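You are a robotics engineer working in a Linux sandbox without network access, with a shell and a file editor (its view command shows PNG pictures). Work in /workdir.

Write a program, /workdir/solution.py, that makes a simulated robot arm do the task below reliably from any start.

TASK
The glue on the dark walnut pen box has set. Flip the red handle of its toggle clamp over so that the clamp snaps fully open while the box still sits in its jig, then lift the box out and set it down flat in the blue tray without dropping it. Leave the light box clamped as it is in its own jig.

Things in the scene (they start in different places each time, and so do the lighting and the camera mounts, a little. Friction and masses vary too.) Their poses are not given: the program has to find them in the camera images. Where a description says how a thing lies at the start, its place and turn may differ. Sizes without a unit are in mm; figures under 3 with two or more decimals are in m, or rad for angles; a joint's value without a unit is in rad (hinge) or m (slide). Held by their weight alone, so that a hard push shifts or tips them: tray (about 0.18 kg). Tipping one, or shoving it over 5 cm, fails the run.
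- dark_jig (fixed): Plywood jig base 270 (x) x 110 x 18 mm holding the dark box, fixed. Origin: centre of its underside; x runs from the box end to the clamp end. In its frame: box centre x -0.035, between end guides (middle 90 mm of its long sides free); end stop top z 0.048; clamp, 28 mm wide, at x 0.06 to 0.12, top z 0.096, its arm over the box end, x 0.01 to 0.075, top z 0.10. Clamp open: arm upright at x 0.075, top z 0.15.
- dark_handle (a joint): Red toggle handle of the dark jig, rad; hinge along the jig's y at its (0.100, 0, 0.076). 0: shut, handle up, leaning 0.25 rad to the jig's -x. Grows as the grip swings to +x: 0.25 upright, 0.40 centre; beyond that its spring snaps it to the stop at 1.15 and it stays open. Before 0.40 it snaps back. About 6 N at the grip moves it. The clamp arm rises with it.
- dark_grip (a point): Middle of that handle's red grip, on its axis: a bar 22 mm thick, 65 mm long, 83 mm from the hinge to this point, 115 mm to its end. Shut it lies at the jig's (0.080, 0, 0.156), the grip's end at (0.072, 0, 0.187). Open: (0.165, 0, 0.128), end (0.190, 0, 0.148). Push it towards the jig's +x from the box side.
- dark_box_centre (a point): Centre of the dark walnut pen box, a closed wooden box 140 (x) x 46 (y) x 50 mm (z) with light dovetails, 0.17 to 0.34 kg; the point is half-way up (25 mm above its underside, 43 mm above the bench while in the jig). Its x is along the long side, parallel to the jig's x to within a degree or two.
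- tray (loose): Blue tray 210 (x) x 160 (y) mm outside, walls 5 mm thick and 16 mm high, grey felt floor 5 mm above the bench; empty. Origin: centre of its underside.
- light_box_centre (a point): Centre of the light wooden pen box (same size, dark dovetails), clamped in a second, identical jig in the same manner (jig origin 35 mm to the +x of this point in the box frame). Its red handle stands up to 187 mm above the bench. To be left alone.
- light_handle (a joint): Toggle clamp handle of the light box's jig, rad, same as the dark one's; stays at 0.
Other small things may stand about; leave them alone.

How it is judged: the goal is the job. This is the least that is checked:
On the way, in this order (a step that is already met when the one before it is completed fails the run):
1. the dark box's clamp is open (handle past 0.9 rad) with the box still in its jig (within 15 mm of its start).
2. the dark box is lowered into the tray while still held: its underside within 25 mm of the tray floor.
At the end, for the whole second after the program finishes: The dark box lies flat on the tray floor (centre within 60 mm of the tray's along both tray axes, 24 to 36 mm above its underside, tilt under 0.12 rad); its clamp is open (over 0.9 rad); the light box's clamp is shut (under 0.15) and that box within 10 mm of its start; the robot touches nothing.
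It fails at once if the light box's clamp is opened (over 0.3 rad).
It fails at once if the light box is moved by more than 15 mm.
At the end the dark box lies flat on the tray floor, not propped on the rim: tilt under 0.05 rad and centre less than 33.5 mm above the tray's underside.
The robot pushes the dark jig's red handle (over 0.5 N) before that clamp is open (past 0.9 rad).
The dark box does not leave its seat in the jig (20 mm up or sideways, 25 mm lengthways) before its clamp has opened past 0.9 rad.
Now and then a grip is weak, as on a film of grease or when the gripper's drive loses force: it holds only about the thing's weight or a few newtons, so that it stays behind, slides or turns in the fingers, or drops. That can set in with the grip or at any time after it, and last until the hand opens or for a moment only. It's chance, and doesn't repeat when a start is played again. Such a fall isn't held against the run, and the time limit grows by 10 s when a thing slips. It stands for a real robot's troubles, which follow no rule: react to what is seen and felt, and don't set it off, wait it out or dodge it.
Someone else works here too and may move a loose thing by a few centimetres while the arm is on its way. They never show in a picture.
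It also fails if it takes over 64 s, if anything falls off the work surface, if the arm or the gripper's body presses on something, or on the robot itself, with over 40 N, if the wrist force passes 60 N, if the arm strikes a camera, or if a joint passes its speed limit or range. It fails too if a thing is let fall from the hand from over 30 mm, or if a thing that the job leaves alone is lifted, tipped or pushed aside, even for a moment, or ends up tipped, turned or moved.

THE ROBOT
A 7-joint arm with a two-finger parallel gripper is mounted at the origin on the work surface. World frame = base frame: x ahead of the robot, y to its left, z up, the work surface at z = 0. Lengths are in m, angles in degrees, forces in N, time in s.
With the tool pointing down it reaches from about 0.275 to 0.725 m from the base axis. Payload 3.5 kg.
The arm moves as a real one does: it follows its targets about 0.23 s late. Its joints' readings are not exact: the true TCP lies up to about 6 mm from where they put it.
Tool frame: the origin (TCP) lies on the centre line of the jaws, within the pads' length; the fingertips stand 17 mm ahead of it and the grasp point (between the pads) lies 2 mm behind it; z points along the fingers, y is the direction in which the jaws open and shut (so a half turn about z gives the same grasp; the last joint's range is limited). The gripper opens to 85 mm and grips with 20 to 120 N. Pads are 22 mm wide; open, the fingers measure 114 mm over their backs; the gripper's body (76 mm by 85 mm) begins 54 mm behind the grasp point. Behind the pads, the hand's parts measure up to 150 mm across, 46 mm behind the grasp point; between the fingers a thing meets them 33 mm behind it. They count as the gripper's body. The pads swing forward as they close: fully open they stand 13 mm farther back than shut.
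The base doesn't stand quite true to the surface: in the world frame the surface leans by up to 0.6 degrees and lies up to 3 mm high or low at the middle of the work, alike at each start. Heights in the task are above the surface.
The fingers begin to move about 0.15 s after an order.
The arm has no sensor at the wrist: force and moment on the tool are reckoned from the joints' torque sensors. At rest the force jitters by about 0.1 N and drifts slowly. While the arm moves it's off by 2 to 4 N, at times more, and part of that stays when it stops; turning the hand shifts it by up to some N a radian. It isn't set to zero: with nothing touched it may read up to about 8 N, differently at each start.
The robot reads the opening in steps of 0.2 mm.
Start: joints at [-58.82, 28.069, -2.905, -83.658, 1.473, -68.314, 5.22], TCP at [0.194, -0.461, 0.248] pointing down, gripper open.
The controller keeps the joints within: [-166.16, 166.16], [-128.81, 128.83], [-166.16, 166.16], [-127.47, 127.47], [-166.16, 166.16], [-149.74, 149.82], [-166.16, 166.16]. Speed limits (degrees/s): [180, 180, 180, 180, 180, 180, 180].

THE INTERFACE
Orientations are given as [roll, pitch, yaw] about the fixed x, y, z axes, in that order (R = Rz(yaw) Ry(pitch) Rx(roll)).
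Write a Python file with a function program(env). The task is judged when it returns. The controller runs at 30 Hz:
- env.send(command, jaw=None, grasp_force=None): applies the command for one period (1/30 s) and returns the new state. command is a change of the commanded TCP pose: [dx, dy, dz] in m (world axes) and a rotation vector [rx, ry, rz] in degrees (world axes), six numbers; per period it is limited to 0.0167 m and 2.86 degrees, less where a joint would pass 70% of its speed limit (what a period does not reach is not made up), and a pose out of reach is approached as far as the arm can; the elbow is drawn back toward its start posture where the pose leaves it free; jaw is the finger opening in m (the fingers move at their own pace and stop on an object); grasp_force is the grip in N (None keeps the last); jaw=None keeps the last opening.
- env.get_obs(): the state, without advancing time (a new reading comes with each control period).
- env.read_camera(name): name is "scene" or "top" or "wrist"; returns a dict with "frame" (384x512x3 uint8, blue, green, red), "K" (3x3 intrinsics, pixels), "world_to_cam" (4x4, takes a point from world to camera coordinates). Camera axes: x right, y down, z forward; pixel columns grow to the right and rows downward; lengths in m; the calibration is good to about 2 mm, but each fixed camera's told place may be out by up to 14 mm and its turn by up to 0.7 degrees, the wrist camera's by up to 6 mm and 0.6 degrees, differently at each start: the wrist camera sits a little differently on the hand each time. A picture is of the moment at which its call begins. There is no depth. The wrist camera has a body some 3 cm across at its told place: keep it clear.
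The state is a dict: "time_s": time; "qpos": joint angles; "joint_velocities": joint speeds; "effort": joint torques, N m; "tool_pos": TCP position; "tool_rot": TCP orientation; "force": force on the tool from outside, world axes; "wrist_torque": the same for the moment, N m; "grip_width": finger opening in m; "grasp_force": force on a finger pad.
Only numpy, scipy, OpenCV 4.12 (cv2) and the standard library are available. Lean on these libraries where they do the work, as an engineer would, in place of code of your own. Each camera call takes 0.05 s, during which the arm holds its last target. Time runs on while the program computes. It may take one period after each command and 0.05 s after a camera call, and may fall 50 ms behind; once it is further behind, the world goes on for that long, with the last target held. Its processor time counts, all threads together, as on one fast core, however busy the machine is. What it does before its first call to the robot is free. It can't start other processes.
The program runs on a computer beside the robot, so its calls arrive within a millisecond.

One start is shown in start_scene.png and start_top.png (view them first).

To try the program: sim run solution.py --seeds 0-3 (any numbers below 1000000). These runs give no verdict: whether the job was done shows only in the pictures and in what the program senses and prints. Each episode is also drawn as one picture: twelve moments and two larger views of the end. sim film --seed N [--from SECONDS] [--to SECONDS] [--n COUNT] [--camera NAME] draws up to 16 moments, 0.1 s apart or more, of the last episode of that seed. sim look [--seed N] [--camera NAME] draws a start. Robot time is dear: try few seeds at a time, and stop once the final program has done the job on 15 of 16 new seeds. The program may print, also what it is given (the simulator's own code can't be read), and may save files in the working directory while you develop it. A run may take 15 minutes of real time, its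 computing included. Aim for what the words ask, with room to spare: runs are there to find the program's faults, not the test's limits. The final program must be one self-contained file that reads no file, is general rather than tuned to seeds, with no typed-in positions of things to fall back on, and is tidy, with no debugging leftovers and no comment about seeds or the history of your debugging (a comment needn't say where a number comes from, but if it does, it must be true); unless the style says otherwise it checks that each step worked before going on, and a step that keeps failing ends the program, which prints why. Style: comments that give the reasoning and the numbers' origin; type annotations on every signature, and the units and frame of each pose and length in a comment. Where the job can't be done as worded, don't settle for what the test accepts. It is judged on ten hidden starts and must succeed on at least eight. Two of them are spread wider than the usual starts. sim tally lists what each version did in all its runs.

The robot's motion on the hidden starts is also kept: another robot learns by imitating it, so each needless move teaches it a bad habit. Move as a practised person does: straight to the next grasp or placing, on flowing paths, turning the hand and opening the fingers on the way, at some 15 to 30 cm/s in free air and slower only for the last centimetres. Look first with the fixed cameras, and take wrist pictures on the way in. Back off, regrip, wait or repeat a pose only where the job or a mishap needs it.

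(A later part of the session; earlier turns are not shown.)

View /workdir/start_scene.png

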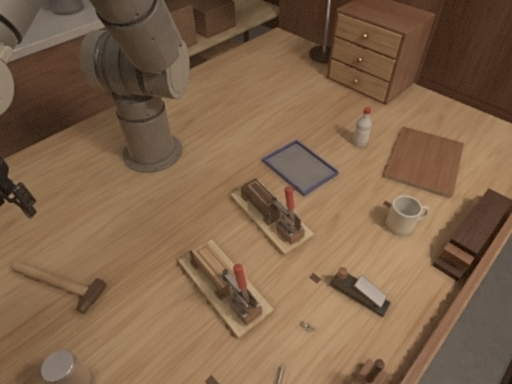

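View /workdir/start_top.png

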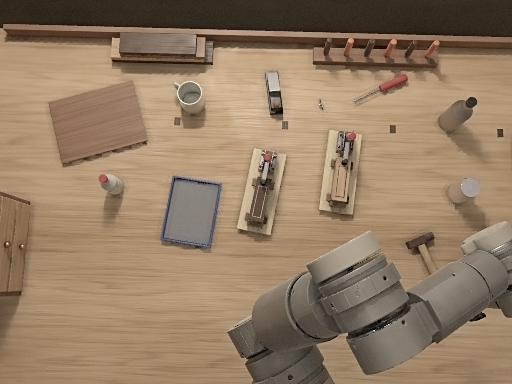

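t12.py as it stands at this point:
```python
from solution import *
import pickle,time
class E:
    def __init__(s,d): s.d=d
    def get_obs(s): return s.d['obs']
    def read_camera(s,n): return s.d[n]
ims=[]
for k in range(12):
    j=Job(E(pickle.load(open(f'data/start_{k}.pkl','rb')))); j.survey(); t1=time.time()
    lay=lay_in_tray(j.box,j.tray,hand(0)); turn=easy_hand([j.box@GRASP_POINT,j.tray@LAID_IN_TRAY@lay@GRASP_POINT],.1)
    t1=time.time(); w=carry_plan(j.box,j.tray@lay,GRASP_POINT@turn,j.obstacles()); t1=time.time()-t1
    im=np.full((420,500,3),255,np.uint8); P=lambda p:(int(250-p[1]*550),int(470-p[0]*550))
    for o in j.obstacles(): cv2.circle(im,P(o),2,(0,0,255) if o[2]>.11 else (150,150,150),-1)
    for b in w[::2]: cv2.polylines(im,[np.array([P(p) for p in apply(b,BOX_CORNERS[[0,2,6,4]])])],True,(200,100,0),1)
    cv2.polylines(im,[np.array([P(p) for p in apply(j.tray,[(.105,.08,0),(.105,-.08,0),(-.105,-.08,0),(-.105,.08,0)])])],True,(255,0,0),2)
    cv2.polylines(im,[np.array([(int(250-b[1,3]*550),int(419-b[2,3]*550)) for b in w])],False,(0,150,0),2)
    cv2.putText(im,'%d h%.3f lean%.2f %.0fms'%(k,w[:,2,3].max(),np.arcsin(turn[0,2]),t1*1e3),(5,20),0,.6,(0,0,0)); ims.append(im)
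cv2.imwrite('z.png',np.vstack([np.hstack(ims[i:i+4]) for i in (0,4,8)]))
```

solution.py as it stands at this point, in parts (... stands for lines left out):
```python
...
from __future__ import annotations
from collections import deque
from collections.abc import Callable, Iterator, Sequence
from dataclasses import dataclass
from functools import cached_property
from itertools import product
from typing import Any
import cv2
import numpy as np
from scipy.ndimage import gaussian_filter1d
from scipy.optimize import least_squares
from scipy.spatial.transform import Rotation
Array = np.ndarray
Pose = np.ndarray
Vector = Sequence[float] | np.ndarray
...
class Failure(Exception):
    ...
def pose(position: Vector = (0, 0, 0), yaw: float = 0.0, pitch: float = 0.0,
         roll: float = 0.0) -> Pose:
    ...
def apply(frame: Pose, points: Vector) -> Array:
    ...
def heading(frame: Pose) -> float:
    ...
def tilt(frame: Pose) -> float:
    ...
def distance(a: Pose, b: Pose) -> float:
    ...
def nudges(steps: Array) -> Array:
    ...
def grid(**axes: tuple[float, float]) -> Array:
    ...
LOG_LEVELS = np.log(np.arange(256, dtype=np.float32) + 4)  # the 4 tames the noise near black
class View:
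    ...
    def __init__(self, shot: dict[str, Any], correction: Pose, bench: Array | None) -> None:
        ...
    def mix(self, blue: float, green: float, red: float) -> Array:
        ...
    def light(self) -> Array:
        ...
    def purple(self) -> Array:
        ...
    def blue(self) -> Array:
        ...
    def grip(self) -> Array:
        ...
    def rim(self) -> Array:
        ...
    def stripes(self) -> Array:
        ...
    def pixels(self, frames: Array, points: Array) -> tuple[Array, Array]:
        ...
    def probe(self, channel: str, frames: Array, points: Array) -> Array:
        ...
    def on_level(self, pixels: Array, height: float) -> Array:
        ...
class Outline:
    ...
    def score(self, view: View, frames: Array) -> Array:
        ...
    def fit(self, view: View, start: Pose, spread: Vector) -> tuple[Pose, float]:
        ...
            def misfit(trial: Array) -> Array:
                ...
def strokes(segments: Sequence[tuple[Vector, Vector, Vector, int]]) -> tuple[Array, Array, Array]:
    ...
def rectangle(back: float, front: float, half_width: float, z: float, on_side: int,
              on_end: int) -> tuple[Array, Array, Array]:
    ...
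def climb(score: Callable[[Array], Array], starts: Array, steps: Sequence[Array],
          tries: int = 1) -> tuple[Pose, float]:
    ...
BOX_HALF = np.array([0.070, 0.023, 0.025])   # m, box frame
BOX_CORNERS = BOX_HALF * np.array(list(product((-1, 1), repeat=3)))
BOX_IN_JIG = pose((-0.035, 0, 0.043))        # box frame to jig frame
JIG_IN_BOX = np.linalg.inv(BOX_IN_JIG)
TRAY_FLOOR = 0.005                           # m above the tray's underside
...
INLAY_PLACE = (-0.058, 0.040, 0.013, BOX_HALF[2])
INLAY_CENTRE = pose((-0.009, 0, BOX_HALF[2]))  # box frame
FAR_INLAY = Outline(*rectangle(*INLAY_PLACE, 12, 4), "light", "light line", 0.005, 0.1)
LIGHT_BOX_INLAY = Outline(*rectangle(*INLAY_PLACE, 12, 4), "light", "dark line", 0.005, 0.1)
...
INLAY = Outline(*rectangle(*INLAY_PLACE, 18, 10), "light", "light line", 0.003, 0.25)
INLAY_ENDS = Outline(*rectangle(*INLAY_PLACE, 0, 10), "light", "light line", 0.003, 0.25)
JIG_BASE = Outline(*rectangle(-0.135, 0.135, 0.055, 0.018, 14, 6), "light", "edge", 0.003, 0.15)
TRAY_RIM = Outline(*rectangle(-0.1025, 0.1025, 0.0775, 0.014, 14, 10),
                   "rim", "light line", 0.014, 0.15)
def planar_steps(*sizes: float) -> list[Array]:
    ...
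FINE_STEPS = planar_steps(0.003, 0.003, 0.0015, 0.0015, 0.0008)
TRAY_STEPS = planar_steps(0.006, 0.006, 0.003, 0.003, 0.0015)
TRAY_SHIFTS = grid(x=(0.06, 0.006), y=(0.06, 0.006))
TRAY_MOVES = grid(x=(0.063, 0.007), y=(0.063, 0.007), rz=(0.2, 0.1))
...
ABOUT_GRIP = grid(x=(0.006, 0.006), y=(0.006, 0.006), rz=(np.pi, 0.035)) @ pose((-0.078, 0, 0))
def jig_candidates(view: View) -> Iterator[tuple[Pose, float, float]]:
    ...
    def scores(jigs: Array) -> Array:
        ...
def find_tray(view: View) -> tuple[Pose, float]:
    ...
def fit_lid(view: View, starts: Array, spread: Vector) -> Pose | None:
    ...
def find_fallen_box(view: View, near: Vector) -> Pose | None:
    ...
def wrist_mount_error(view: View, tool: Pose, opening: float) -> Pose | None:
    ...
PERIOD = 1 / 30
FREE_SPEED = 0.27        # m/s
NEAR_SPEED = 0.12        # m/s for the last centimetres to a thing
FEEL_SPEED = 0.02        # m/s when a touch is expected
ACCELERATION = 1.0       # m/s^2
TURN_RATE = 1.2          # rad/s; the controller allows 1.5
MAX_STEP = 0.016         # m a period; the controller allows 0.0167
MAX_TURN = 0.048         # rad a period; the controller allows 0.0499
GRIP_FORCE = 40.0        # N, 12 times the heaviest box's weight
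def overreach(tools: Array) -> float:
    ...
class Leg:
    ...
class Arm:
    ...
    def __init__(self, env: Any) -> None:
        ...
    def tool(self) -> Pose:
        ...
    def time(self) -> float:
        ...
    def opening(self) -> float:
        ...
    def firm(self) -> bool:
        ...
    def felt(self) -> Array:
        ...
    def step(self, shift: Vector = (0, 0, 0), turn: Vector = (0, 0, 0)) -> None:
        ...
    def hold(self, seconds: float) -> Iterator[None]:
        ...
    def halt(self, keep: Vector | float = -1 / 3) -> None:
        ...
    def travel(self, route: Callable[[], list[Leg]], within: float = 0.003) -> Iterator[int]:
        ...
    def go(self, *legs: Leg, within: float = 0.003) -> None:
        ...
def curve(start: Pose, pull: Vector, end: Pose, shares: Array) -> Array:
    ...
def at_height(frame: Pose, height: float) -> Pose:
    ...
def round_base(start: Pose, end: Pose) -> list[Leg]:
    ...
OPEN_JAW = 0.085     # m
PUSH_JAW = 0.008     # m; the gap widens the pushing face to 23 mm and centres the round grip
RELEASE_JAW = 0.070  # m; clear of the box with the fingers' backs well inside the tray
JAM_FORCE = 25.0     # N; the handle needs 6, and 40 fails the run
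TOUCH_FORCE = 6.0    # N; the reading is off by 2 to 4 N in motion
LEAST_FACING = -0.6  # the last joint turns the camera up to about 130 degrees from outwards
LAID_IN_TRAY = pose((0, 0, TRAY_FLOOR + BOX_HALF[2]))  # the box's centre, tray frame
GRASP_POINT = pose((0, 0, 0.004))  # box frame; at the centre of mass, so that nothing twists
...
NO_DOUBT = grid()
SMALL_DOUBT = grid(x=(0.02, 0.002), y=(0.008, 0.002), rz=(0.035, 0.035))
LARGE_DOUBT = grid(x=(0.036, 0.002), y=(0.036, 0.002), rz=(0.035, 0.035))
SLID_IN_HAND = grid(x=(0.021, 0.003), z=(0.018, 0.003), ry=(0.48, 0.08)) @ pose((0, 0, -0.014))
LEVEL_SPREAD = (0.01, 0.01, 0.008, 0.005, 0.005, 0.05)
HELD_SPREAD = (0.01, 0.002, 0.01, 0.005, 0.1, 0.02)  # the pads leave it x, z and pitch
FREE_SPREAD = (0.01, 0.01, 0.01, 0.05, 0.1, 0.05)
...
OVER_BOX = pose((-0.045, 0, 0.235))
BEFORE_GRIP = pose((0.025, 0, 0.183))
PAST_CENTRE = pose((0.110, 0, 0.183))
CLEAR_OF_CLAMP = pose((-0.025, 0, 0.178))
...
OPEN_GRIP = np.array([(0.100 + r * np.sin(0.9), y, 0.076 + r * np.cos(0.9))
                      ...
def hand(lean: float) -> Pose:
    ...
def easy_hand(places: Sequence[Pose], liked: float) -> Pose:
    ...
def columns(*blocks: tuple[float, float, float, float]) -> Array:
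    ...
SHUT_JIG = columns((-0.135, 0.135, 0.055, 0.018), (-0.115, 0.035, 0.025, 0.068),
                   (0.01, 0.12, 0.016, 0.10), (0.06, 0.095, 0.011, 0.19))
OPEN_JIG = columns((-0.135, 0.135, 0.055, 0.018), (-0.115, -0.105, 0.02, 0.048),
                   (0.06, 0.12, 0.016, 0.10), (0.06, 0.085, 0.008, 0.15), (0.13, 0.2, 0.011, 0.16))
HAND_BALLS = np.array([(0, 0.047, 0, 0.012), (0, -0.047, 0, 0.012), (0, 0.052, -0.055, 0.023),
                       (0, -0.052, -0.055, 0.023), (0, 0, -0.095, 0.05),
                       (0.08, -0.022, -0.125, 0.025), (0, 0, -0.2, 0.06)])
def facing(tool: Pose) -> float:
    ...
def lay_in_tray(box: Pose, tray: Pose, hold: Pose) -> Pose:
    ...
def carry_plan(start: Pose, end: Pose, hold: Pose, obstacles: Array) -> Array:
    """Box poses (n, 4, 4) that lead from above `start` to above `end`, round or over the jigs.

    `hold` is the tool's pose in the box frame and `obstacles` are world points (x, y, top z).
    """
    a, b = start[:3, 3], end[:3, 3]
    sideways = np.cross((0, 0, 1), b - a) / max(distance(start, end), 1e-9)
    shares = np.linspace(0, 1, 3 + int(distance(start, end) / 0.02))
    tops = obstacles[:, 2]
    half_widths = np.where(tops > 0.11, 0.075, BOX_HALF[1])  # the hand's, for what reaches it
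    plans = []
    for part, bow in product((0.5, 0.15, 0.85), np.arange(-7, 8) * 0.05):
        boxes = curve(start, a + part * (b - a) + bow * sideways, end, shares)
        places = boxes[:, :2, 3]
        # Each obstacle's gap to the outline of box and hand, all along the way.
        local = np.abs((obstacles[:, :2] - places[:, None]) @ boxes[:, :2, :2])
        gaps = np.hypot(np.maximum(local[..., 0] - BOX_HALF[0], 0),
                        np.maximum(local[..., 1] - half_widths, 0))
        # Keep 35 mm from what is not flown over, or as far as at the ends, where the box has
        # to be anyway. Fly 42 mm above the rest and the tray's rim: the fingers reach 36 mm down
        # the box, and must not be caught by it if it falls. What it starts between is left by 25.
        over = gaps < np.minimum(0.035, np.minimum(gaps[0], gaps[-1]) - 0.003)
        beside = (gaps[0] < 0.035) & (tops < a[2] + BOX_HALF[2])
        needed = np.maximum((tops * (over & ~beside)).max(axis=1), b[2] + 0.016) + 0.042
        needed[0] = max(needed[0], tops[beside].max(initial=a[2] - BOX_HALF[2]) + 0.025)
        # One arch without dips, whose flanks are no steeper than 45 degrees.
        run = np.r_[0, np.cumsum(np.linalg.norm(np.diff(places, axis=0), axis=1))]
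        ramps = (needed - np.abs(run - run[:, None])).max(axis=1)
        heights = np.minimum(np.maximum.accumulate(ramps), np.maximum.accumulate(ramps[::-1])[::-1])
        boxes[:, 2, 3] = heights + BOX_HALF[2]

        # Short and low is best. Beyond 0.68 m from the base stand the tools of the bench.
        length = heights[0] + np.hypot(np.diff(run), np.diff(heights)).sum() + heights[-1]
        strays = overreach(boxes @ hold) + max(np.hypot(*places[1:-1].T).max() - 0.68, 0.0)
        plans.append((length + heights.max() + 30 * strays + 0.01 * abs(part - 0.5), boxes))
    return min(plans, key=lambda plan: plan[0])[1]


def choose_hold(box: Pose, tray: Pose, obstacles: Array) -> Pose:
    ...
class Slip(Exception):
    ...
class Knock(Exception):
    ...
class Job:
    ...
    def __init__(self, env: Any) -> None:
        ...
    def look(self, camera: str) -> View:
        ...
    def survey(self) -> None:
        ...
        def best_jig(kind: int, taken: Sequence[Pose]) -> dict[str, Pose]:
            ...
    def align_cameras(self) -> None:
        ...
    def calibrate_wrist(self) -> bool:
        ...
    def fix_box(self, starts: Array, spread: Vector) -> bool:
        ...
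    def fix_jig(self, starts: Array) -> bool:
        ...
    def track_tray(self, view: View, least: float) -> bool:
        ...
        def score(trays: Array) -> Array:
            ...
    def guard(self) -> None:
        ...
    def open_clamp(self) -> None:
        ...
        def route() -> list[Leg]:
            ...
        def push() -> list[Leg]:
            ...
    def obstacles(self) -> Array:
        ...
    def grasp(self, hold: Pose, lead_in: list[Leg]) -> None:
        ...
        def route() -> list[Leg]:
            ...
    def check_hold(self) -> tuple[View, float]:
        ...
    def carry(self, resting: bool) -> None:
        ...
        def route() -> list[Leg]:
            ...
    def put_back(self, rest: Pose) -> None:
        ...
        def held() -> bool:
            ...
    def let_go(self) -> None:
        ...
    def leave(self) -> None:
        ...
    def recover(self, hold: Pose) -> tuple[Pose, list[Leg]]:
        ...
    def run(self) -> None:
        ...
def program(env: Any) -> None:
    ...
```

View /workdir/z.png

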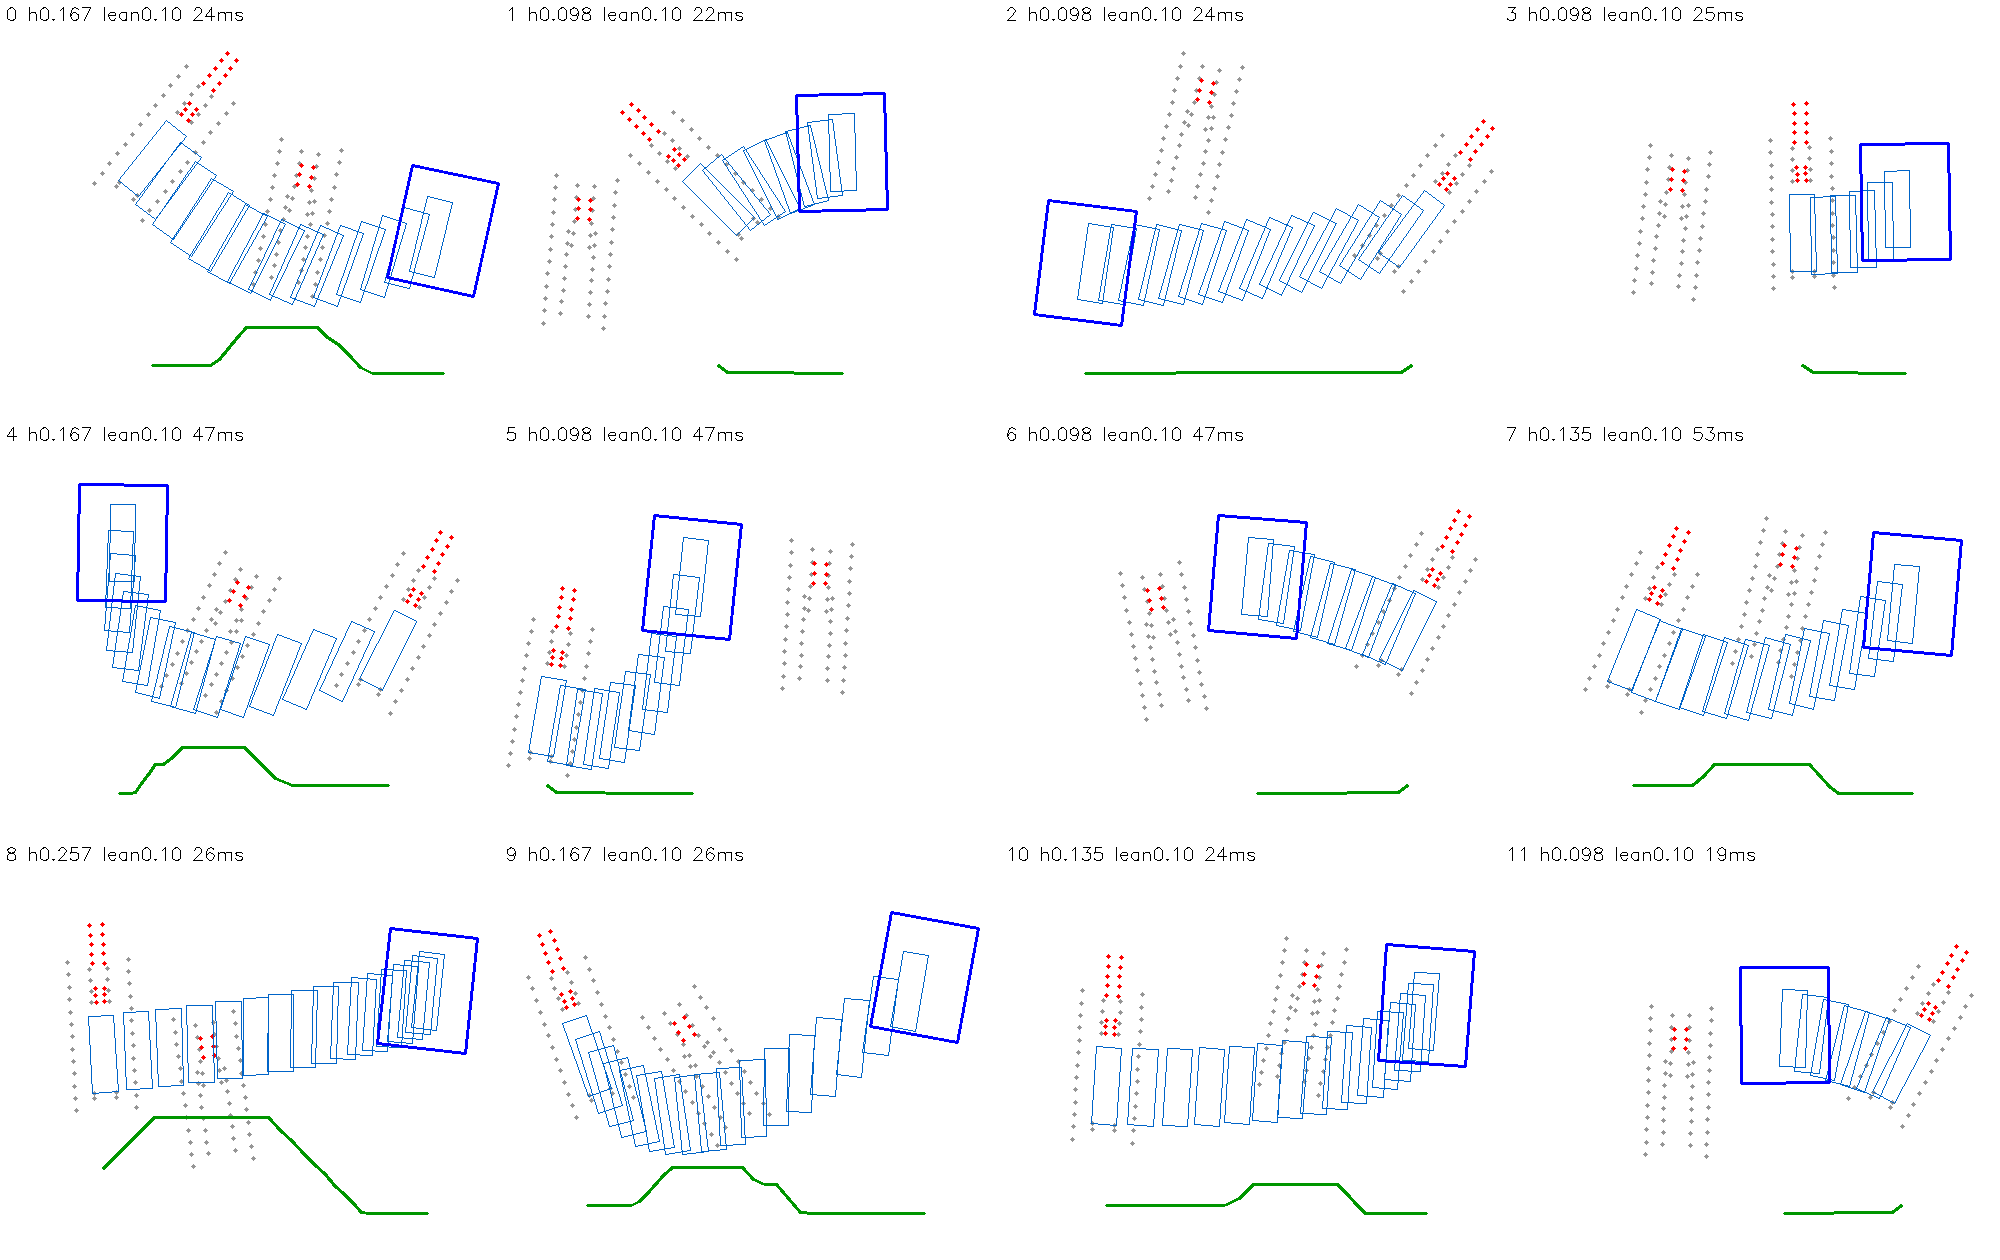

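```bash
cd /workdir; python3 - <<'E'
s=open('solution.py').read()
a='''        heights = np.minimum(np.maximum.accumulate(ramps), np.maximum.accumulate(ramps[::-1])[::-1])
'''
assert a in s
s=s.replace(a,'''        outline = np.float32(np.c_[np.r_[run, run[-1], 0], np.r_[ramps, 0, 0]])
        corners = np.unique(cv2.convexHull(outline, returnPoints=False))[:-2]
        heights = np.interp(run, run[corners], ramps[corners])
''').replace("# One arch without dips, whose flanks","# One arch, the hull of what is needed, whose flanks")
open('solution.py','w').write(s)
E
OPENBLAS_NUM_THREADS=1 python3 t12.py; cat solution.py rec.py > dev.py; sim run dev.py --seeds 12-19 | grep -v drawn
```

```text
seed 12: ran (29.12 s)
  peaks (forces smoothed over 0.04 s; joint_speed as a share of its limit): {'wrist_N': 20.72, 'joint_speed': 0.41}
  printed:
      box t=3.08 True [-4.   3.   4.6] -0.7
      box t=3.43 True [-0.7  0.1 -1.1] -0.2
      box t=5.77 True [-0.3 -1.1 -0.8] -0.1
      tray t=6.45 True [3. 9. 0.] 0.7 sc 0.91
      hold t=7.27 slid 3.2 [1.7 0.4 4.8] tilt 1.3 gf 42
      tray t=9.55 True [-2.  1.  0.] 0.0 sc 0.90
      hold t=9.97 slid 1.7 [1.2 0.2 4.5] tilt 0.8 gf 42
      tray t=9.97 False [0. 0. 0.] 0.0 sc 0.04
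      hold t=10.28 slid 0.5 [1.  0.3 4.8] tilt 0.7 gf 42
      tray t=10.28 True [ 31. -20.   0.] -4.4 sc 0.35
      let go t=11.43 z above expected 0.3
      tray t=12.53 True [-31.   4.   0.] 1.6 sc 0.69
    the box does not lie flat inside the tray; taking it again
      tray t=13.52 True [-1. 14.  0.] 2.1 sc 0.89
      box t=14.52 True [-3.9 -0.7 -8.7] 0.3
      tray t=15.30 True [0. 0. 0.] 1.4 sc 0.72
      hold t=16.15 slid 23.4 [11.2 -0.   2.5] tilt 2.2 gf 42
      hold t=16.47 slid 0.4 [11.3 -0.1  2.5] tilt 3.0 gf 42
    the box slides in the fingers; taking it again
      let go t=17.62 z above expected 1.4
      box t=17.88 True [-16.    0.3  10.1] -1.0
      tray t=18.23 True [0. 0. 0.] 0.7 sc 0.75
      hold t=18.98 slid 10.8 [ 9.8 -0.3 14.3] tilt 1.5 gf 42
      hold t=19.27 slid 0.5 [10.  -0.3 14.3] tilt 3.2 gf 42
    the box slides in the fingers; taking it again
      let go t=20.52 z above expected 4.4
      box t=20.78 True [-14.9  -1.7  -1.9] 1.0
      tray t=21.20 True [1. 0. 0.] -2.1 sc 0.75
      hold t=21.95 slid 10.6 [ 9.3 -0.2 14.9] tilt 1.9 gf 42
      hold t=22.23 slid 0.4 [ 9.4 -0.2 15. ] tilt 3.5 gf 42
    the box slides in the fingers; taking it again
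      let go t=23.48 z above expected 4.0
      box t=23.75 True [-15.1  -1.6  -1.1] -0.1
      tray t=24.17 True [0. 0. 0.] 0.7 sc 0.79
      hold t=24.92 slid 11.0 [ 9.1 -0.3 15.7] tilt 2.1 gf 41
      hold t=25.23 slid 0.2 [ 9.2 -0.3 15.6] tilt 3.6 gf 41
    stopped: the arm cannot get to where it has to be
    data/r_435_351.pkl yaw 2 jigz 3.4 tray [ 0.578 -0.262]
      final [-25.7 -18.1  47.2] yaw -4.4 tilt 4.6
seed 13: ran (13.18 s, 0.07 s of it while the program computed)
  peaks (forces smoothed over 0.04 s; joint_speed as a share of its limit): {'wrist_N': 17.65, 'joint_speed': 0.26}; upsets: ['tray was moved 32 mm at 8.8 s']
  printed:
      box t=3.15 True [-2.2 -5.5  3.7] -0.1
      box t=3.50 True [-0.5  0.  -0.6] -0.4
      box t=5.87 True [-0.7 -0.3 -0.4] -0.0
      tray t=6.52 True [0. 0. 0.] 0.0 sc 0.85
      hold t=7.33 slid 2.4 [0.7 0.  3.9] tilt 0.8 gf 42
      tray t=9.15 True [-16. -26.   0.] 0.0 sc 0.85
      hold t=9.57 slid 0.7 [0.4 0.  3.9] tilt 0.3 gf 42
      tray t=9.57 True [-8. -5.  0.] 1.4 sc 0.28
      hold t=9.88 slid 0.2 [ 0.4 -0.   3.8] tilt 0.3 gf 42
      tray t=9.88 True [-0.  1.  0.] -0.7 sc 0.49
      let go t=10.73 z above expected 1.4
      tray t=11.83 True [8. 1. 0.] -0.7 sc 0.85
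    done: the clamp is open and the dark box lies in the tray
    data/r_489_323.pkl yaw -2 jigz 3.0 tray [ 0.624 -0.166]
      final [-7.3 -2.2 30.9] yaw 1.0 tilt 1.2
seed 14: ran (11.28 s)
  peaks (forces smoothed over 0.04 s; joint_speed as a share of its limit): {'wrist_N': 10.34, 'joint_speed': 0.3}
  printed:
      box t=2.05 True [ 11.6 -11.9   3.8] -1.1
      box t=2.40 True [-0.7  0.5 -1.1] -0.2
      box t=4.80 True [-0.8 -0.8 -0.4] -0.1
      tray t=5.48 True [-1. -0.  0.] -0.7 sc 0.89
      hold t=6.30 slid 2.6 [0.9 0.2 4. ] tilt 0.8 gf 42
      tray t=7.22 True [1. 0. 0.] 0.7 sc 0.88
      hold t=7.67 slid 0.3 [0.9 0.2 4.2] tilt 0.1 gf 42
      tray t=7.67 True [ 5. -2.  0.] -1.4 sc 0.28
      hold t=7.95 slid 2.2 [1.6 0.3 4.7] tilt 1.3 gf 42
      tray t=7.95 True [-14.   2.   0.] 0.7 sc 0.64
      let go t=8.87 z above expected 2.3
      tray t=9.93 True [1. 2. 0.] -1.4 sc 0.90
    done: the clamp is open and the dark box lies in the tray
    data/r_526_-6.pkl yaw -11 jigz 2.7 tray [ 0.583 -0.288]
      final [-3.1 -1.8 30.7] yaw 0.9 tilt 0.9
seed 15: ran (13.12 s)
  peaks (forces smoothed over 0.04 s; joint_speed as a share of its limit): {'wrist_N': 21.49, 'joint_speed': 0.23}
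  printed:
      box t=1.72 True [ 6.3 -7.1  4.3] -1.2
      box t=2.07 False [-0.  0.  0.] 0.0
      box t=2.42 False [-0.  0.  0.] 0.0
      box t=2.77 False [-0.  0.  0.] 0.0
      box t=4.47 True [-1.5  0.  -3. ] 0.2
      tray t=5.15 True [0. 0. 0.] 0.7 sc 0.93
      hold t=5.97 slid 6.3 [3.7 0.1 3. ] tilt 2.2 gf 42
      hold t=6.32 slid 0.6 [3.6 0.1 2.7] tilt 2.3 gf 42
    the box slides in the fingers; taking it again
      let go t=7.33 z above expected 12.5
      box t=7.60 True [-0.  -1.6  2.1] 0.1
      tray t=7.78 True [0. 0. 0.] -0.7 sc 0.92
      hold t=8.50 slid 2.9 [1.  0.1 5.6] tilt 0.6 gf 49
      tray t=9.08 True [0. 0. 0.] 1.4 sc 0.87
      hold t=9.53 slid 1.4 [1.5 0.  5.6] tilt 0.9 gf 48
      tray t=9.53 True [9. 7. 0.] -2.1 sc 0.37
      hold t=9.82 slid 2.3 [ 0.9 -0.   5.3] tilt 0.6 gf 49
      tray t=9.82 True [0. 0. 0.] -0.7 sc 0.45
      let go t=10.70 z above expected 1.2
      tray t=11.77 True [-8. -1.  0.] -1.4 sc 0.72
    done: the clamp is open and the dark box lies in the tray
    data/r_550_-129.pkl yaw -13 jigz 4.3 tray [0.599 0.099]
      final [ 8.2 -0.3 31.9] yaw 1.5 tilt 0.9
seed 16: ran (13.57 s, 0.05 s of it while the program computed)
  peaks (forces smoothed over 0.04 s; joint_speed as a share of its limit): {'wrist_N': 14.72, 'joint_speed': 0.3}; upsets: ['tray was moved 20 mm at 9.1 s']
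  printed:
      box t=3.13 True [4.9 2.9 4. ] -0.4
      box t=3.52 True [-0.6  0.2 -0.5] -0.1
      box t=5.88 True [-0.3 -0.3 -0.4] -0.1
      tray t=6.53 True [0. 0. 0.] 0.7 sc 0.94
      hold t=7.35 slid 2.8 [1.6 0.1 4. ] tilt 0.6 gf 42
      tray t=9.40 True [19. -4.  0.] 0.0 sc 0.96
      hold t=9.92 slid 2.6 [2.5 0.  4.1] tilt 1.6 gf 42
      tray t=9.92 True [ 2. -4.  0.] -1.4 sc 0.53
      hold t=10.23 slid 2.3 [ 1.8 -0.   3.8] tilt 0.1 gf 42
      tray t=10.23 True [-10.   1.   0.] 0.7 sc 0.64
      let go t=11.12 z above expected 1.7
      tray t=12.22 True [3. 0. 0.] -0.7 sc 0.91
    done: the clamp is open and the dark box lies in the tray
    data/r_532_325.pkl yaw 5 jigz 3.5 tray [ 0.644 -0.193]
      final [-2.6 -2.  31. ] yaw 0.5 tilt 1.4
seed 17: ran (10.32 s, 0.07 s of it while the program computed)
  peaks (forces smoothed over 0.04 s; joint_speed as a share of its limit): {'wrist_N': 16.39, 'joint_speed': 0.26}
  printed:
      box t=1.48 True [14.1 -8.8  3.4] -0.4
      box t=1.83 True [-0.5  0.7 -0.6] -0.2
      box t=4.27 True [-0.7  0.1 -0.6] -0.1
      tray t=4.92 True [0. 0. 0.] 0.0 sc 0.85
      hold t=5.73 slid 2.2 [1.2 0.1 3.9] tilt 0.5 gf 42
      tray t=6.35 True [0. 0. 0.] 0.0 sc 0.71
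      hold t=6.80 slid 0.8 [1.2 0.  3.5] tilt 0.2 gf 42
      tray t=6.80 True [-3.  3.  0.] -1.4 sc 0.50
      hold t=7.08 slid 0.4 [1.3 0.  3.6] tilt 0.4 gf 42
      tray t=7.08 True [-2.  3.  0.] -0.0 sc 0.63
      let go t=7.87 z above expected 1.0
      tray t=8.97 True [3. 0. 0.] 0.7 sc 0.89
    done: the clamp is open and the dark box lies in the tray
    data/r_543_-258.pkl yaw -26 jigz 2.8 tray [0.507 0.006]
      final [-3.7 -1.5 30.6] yaw -0.7 tilt 1.1
seed 18: ran (11.23 s)
  peaks (forces smoothed over 0.04 s; joint_speed as a share of its limit): {'wrist_N': 13.55, 'joint_speed': 0.32}; upsets: ['tray was moved 35 mm at 7.3 s']
  printed:
      box t=0.98 True [ -2.4 -12.1   1.3] -0.0
      box t=1.33 True [-0.2 -0.3 -1.3] -0.3
      box t=3.70 True [-1.6 -0.5 -0.2] -0.0
      tray t=4.35 True [-0. -1.  0.] -0.7 sc 0.85
      hold t=5.17 slid 5.0 [ 1.6 -0.2  1.3] tilt 1.1 gf 42
      hold t=5.52 slid 8.0 [ 0.2 -0.2  6.1] tilt 2.8 gf 48
      tray t=7.30 True [29. 19.  0.] 0.7 sc 0.81
      hold t=7.88 slid 2.6 [ 0.9 -0.2  6.9] tilt 1.2 gf 48
      tray t=7.88 True [ 1. -0.  0.] 0.0 sc 0.39
      hold t=8.17 slid 0.8 [ 0.6 -0.1  7. ] tilt 0.7 gf 48
      tray t=8.17 True [-5.  8.  0.] -2.1 sc 0.52
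      let go t=8.78 z above expected 7.5
      tray t=9.88 True [ 0. -8.  0.] 1.4 sc 0.77
    done: the clamp is open and the dark box lies in the tray
    data/r_429_-298.pkl yaw -6 jigz 0.0 tray [0.672 0.244]
      final [-0.5 -6.6 35.9] yaw 178.9 tilt 0.7
seed 19: ran (10.78 s)
  peaks (forces smoothed over 0.04 s; joint_speed as a share of its limit): {'wrist_N': 10.42, 'joint_speed': 0.33}
  printed:
      box t=2.02 True [ 12.4 -11.    2.8] -0.2
      box t=2.40 True [ 1.   1.5 -1.7] 0.0
      box t=4.77 True [-3.4 -1.9 -1.4] -0.2
      tray t=5.45 True [0. 0. 0.] 0.0 sc 0.97
      hold t=6.27 slid 5.2 [1.3 0.1 1.7] tilt 1.2 gf 42
      tray t=6.85 True [ 1. -2.  0.] 0.7 sc 0.98
      hold t=7.27 slid 1.5 [1.8 0.  2. ] tilt 1.0 gf 41
      tray t=7.27 True [-14.   0.   0.] -0.7 sc 0.22
      hold t=7.58 slid 0.7 [2.1 0.  2. ] tilt 1.4 gf 41
      tray t=7.58 True [3. 2. 0.] 0.7 sc 0.61
      let go t=8.33 z above expected 2.6
      tray t=9.43 True [3. 1. 0.] -1.4 sc 0.90
    done: the clamp is open and the dark box lies in the tray
    data/r_479_8.pkl yaw -15 jigz 1.1 tray [ 0.383 -0.205]
      final [ 4.9  2.6 31.9] yaw -179.0 tilt 1.6
8 run
```

```bash
cd /workdir; cat > ov.py <<'E'
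from solution import *
import pickle,sys
d=pickle.load(open(sys.argv[1],'rb')); S=d['shots']; W=[i for i,s in enumerate(S) if s[0]=='wrist']
o=d['log'][0][1]; r=np.radians(o['tool_rot']); M=S[W[0]][2]['world_to_cam']@pose(o['tool_pos'],r[2],r[1],r[0])
b0=View(S[W[0]][2],np.eye(4),None).bench; ims=[]
for k in map(int,sys.argv[2].split(',')):
    i=W[k]; n,t,sh,st=S[i]; T=np.linalg.inv(sh['world_to_cam'])@M; nx=S[min(i+1,len(S)-1)][3]
    v=View(sh,T@st['mount']@np.linalg.inv(T),b0); im=sh['frame'].copy()
    for F,O,c in((nx['box'],INLAY,(0,255,0)),(T@nx['in_hand'],INLAY,(0,255,255)),(nx['tray'],TRAY_RIM,(0,0,255))):
        for u,w in zip(*[a[0] for a in v.pixels(F,O.points)]): cv2.circle(im,(int(np.clip(u,-9,999)),int(np.clip(w,-9,999))),1,c,-1)
    cv2.putText(im,'%.2f'%t,(5,20),0,.7,(0,255,0),2)
    ims.append(np.vstack([im,cv2.cvtColor(np.uint8(np.clip(v.rim*600,0,255)),8)[::2]]))
while len(ims)%4: ims.append(ims[0]*0)
cv2.imwrite(sys.argv[3],np.vstack([np.hstack(ims[i:i+4]) for i in range(0,len(ims),4)]))
E
python3 ov.py data/r_435_351.pkl 6,7,8,9,10,11,13,14 z.png; python3 ov.py data/r_550_-129.pkl 1,2,3,4,6,7,11,12 z2.png
```

View /workdir/z.png

View /workdir/z2.png

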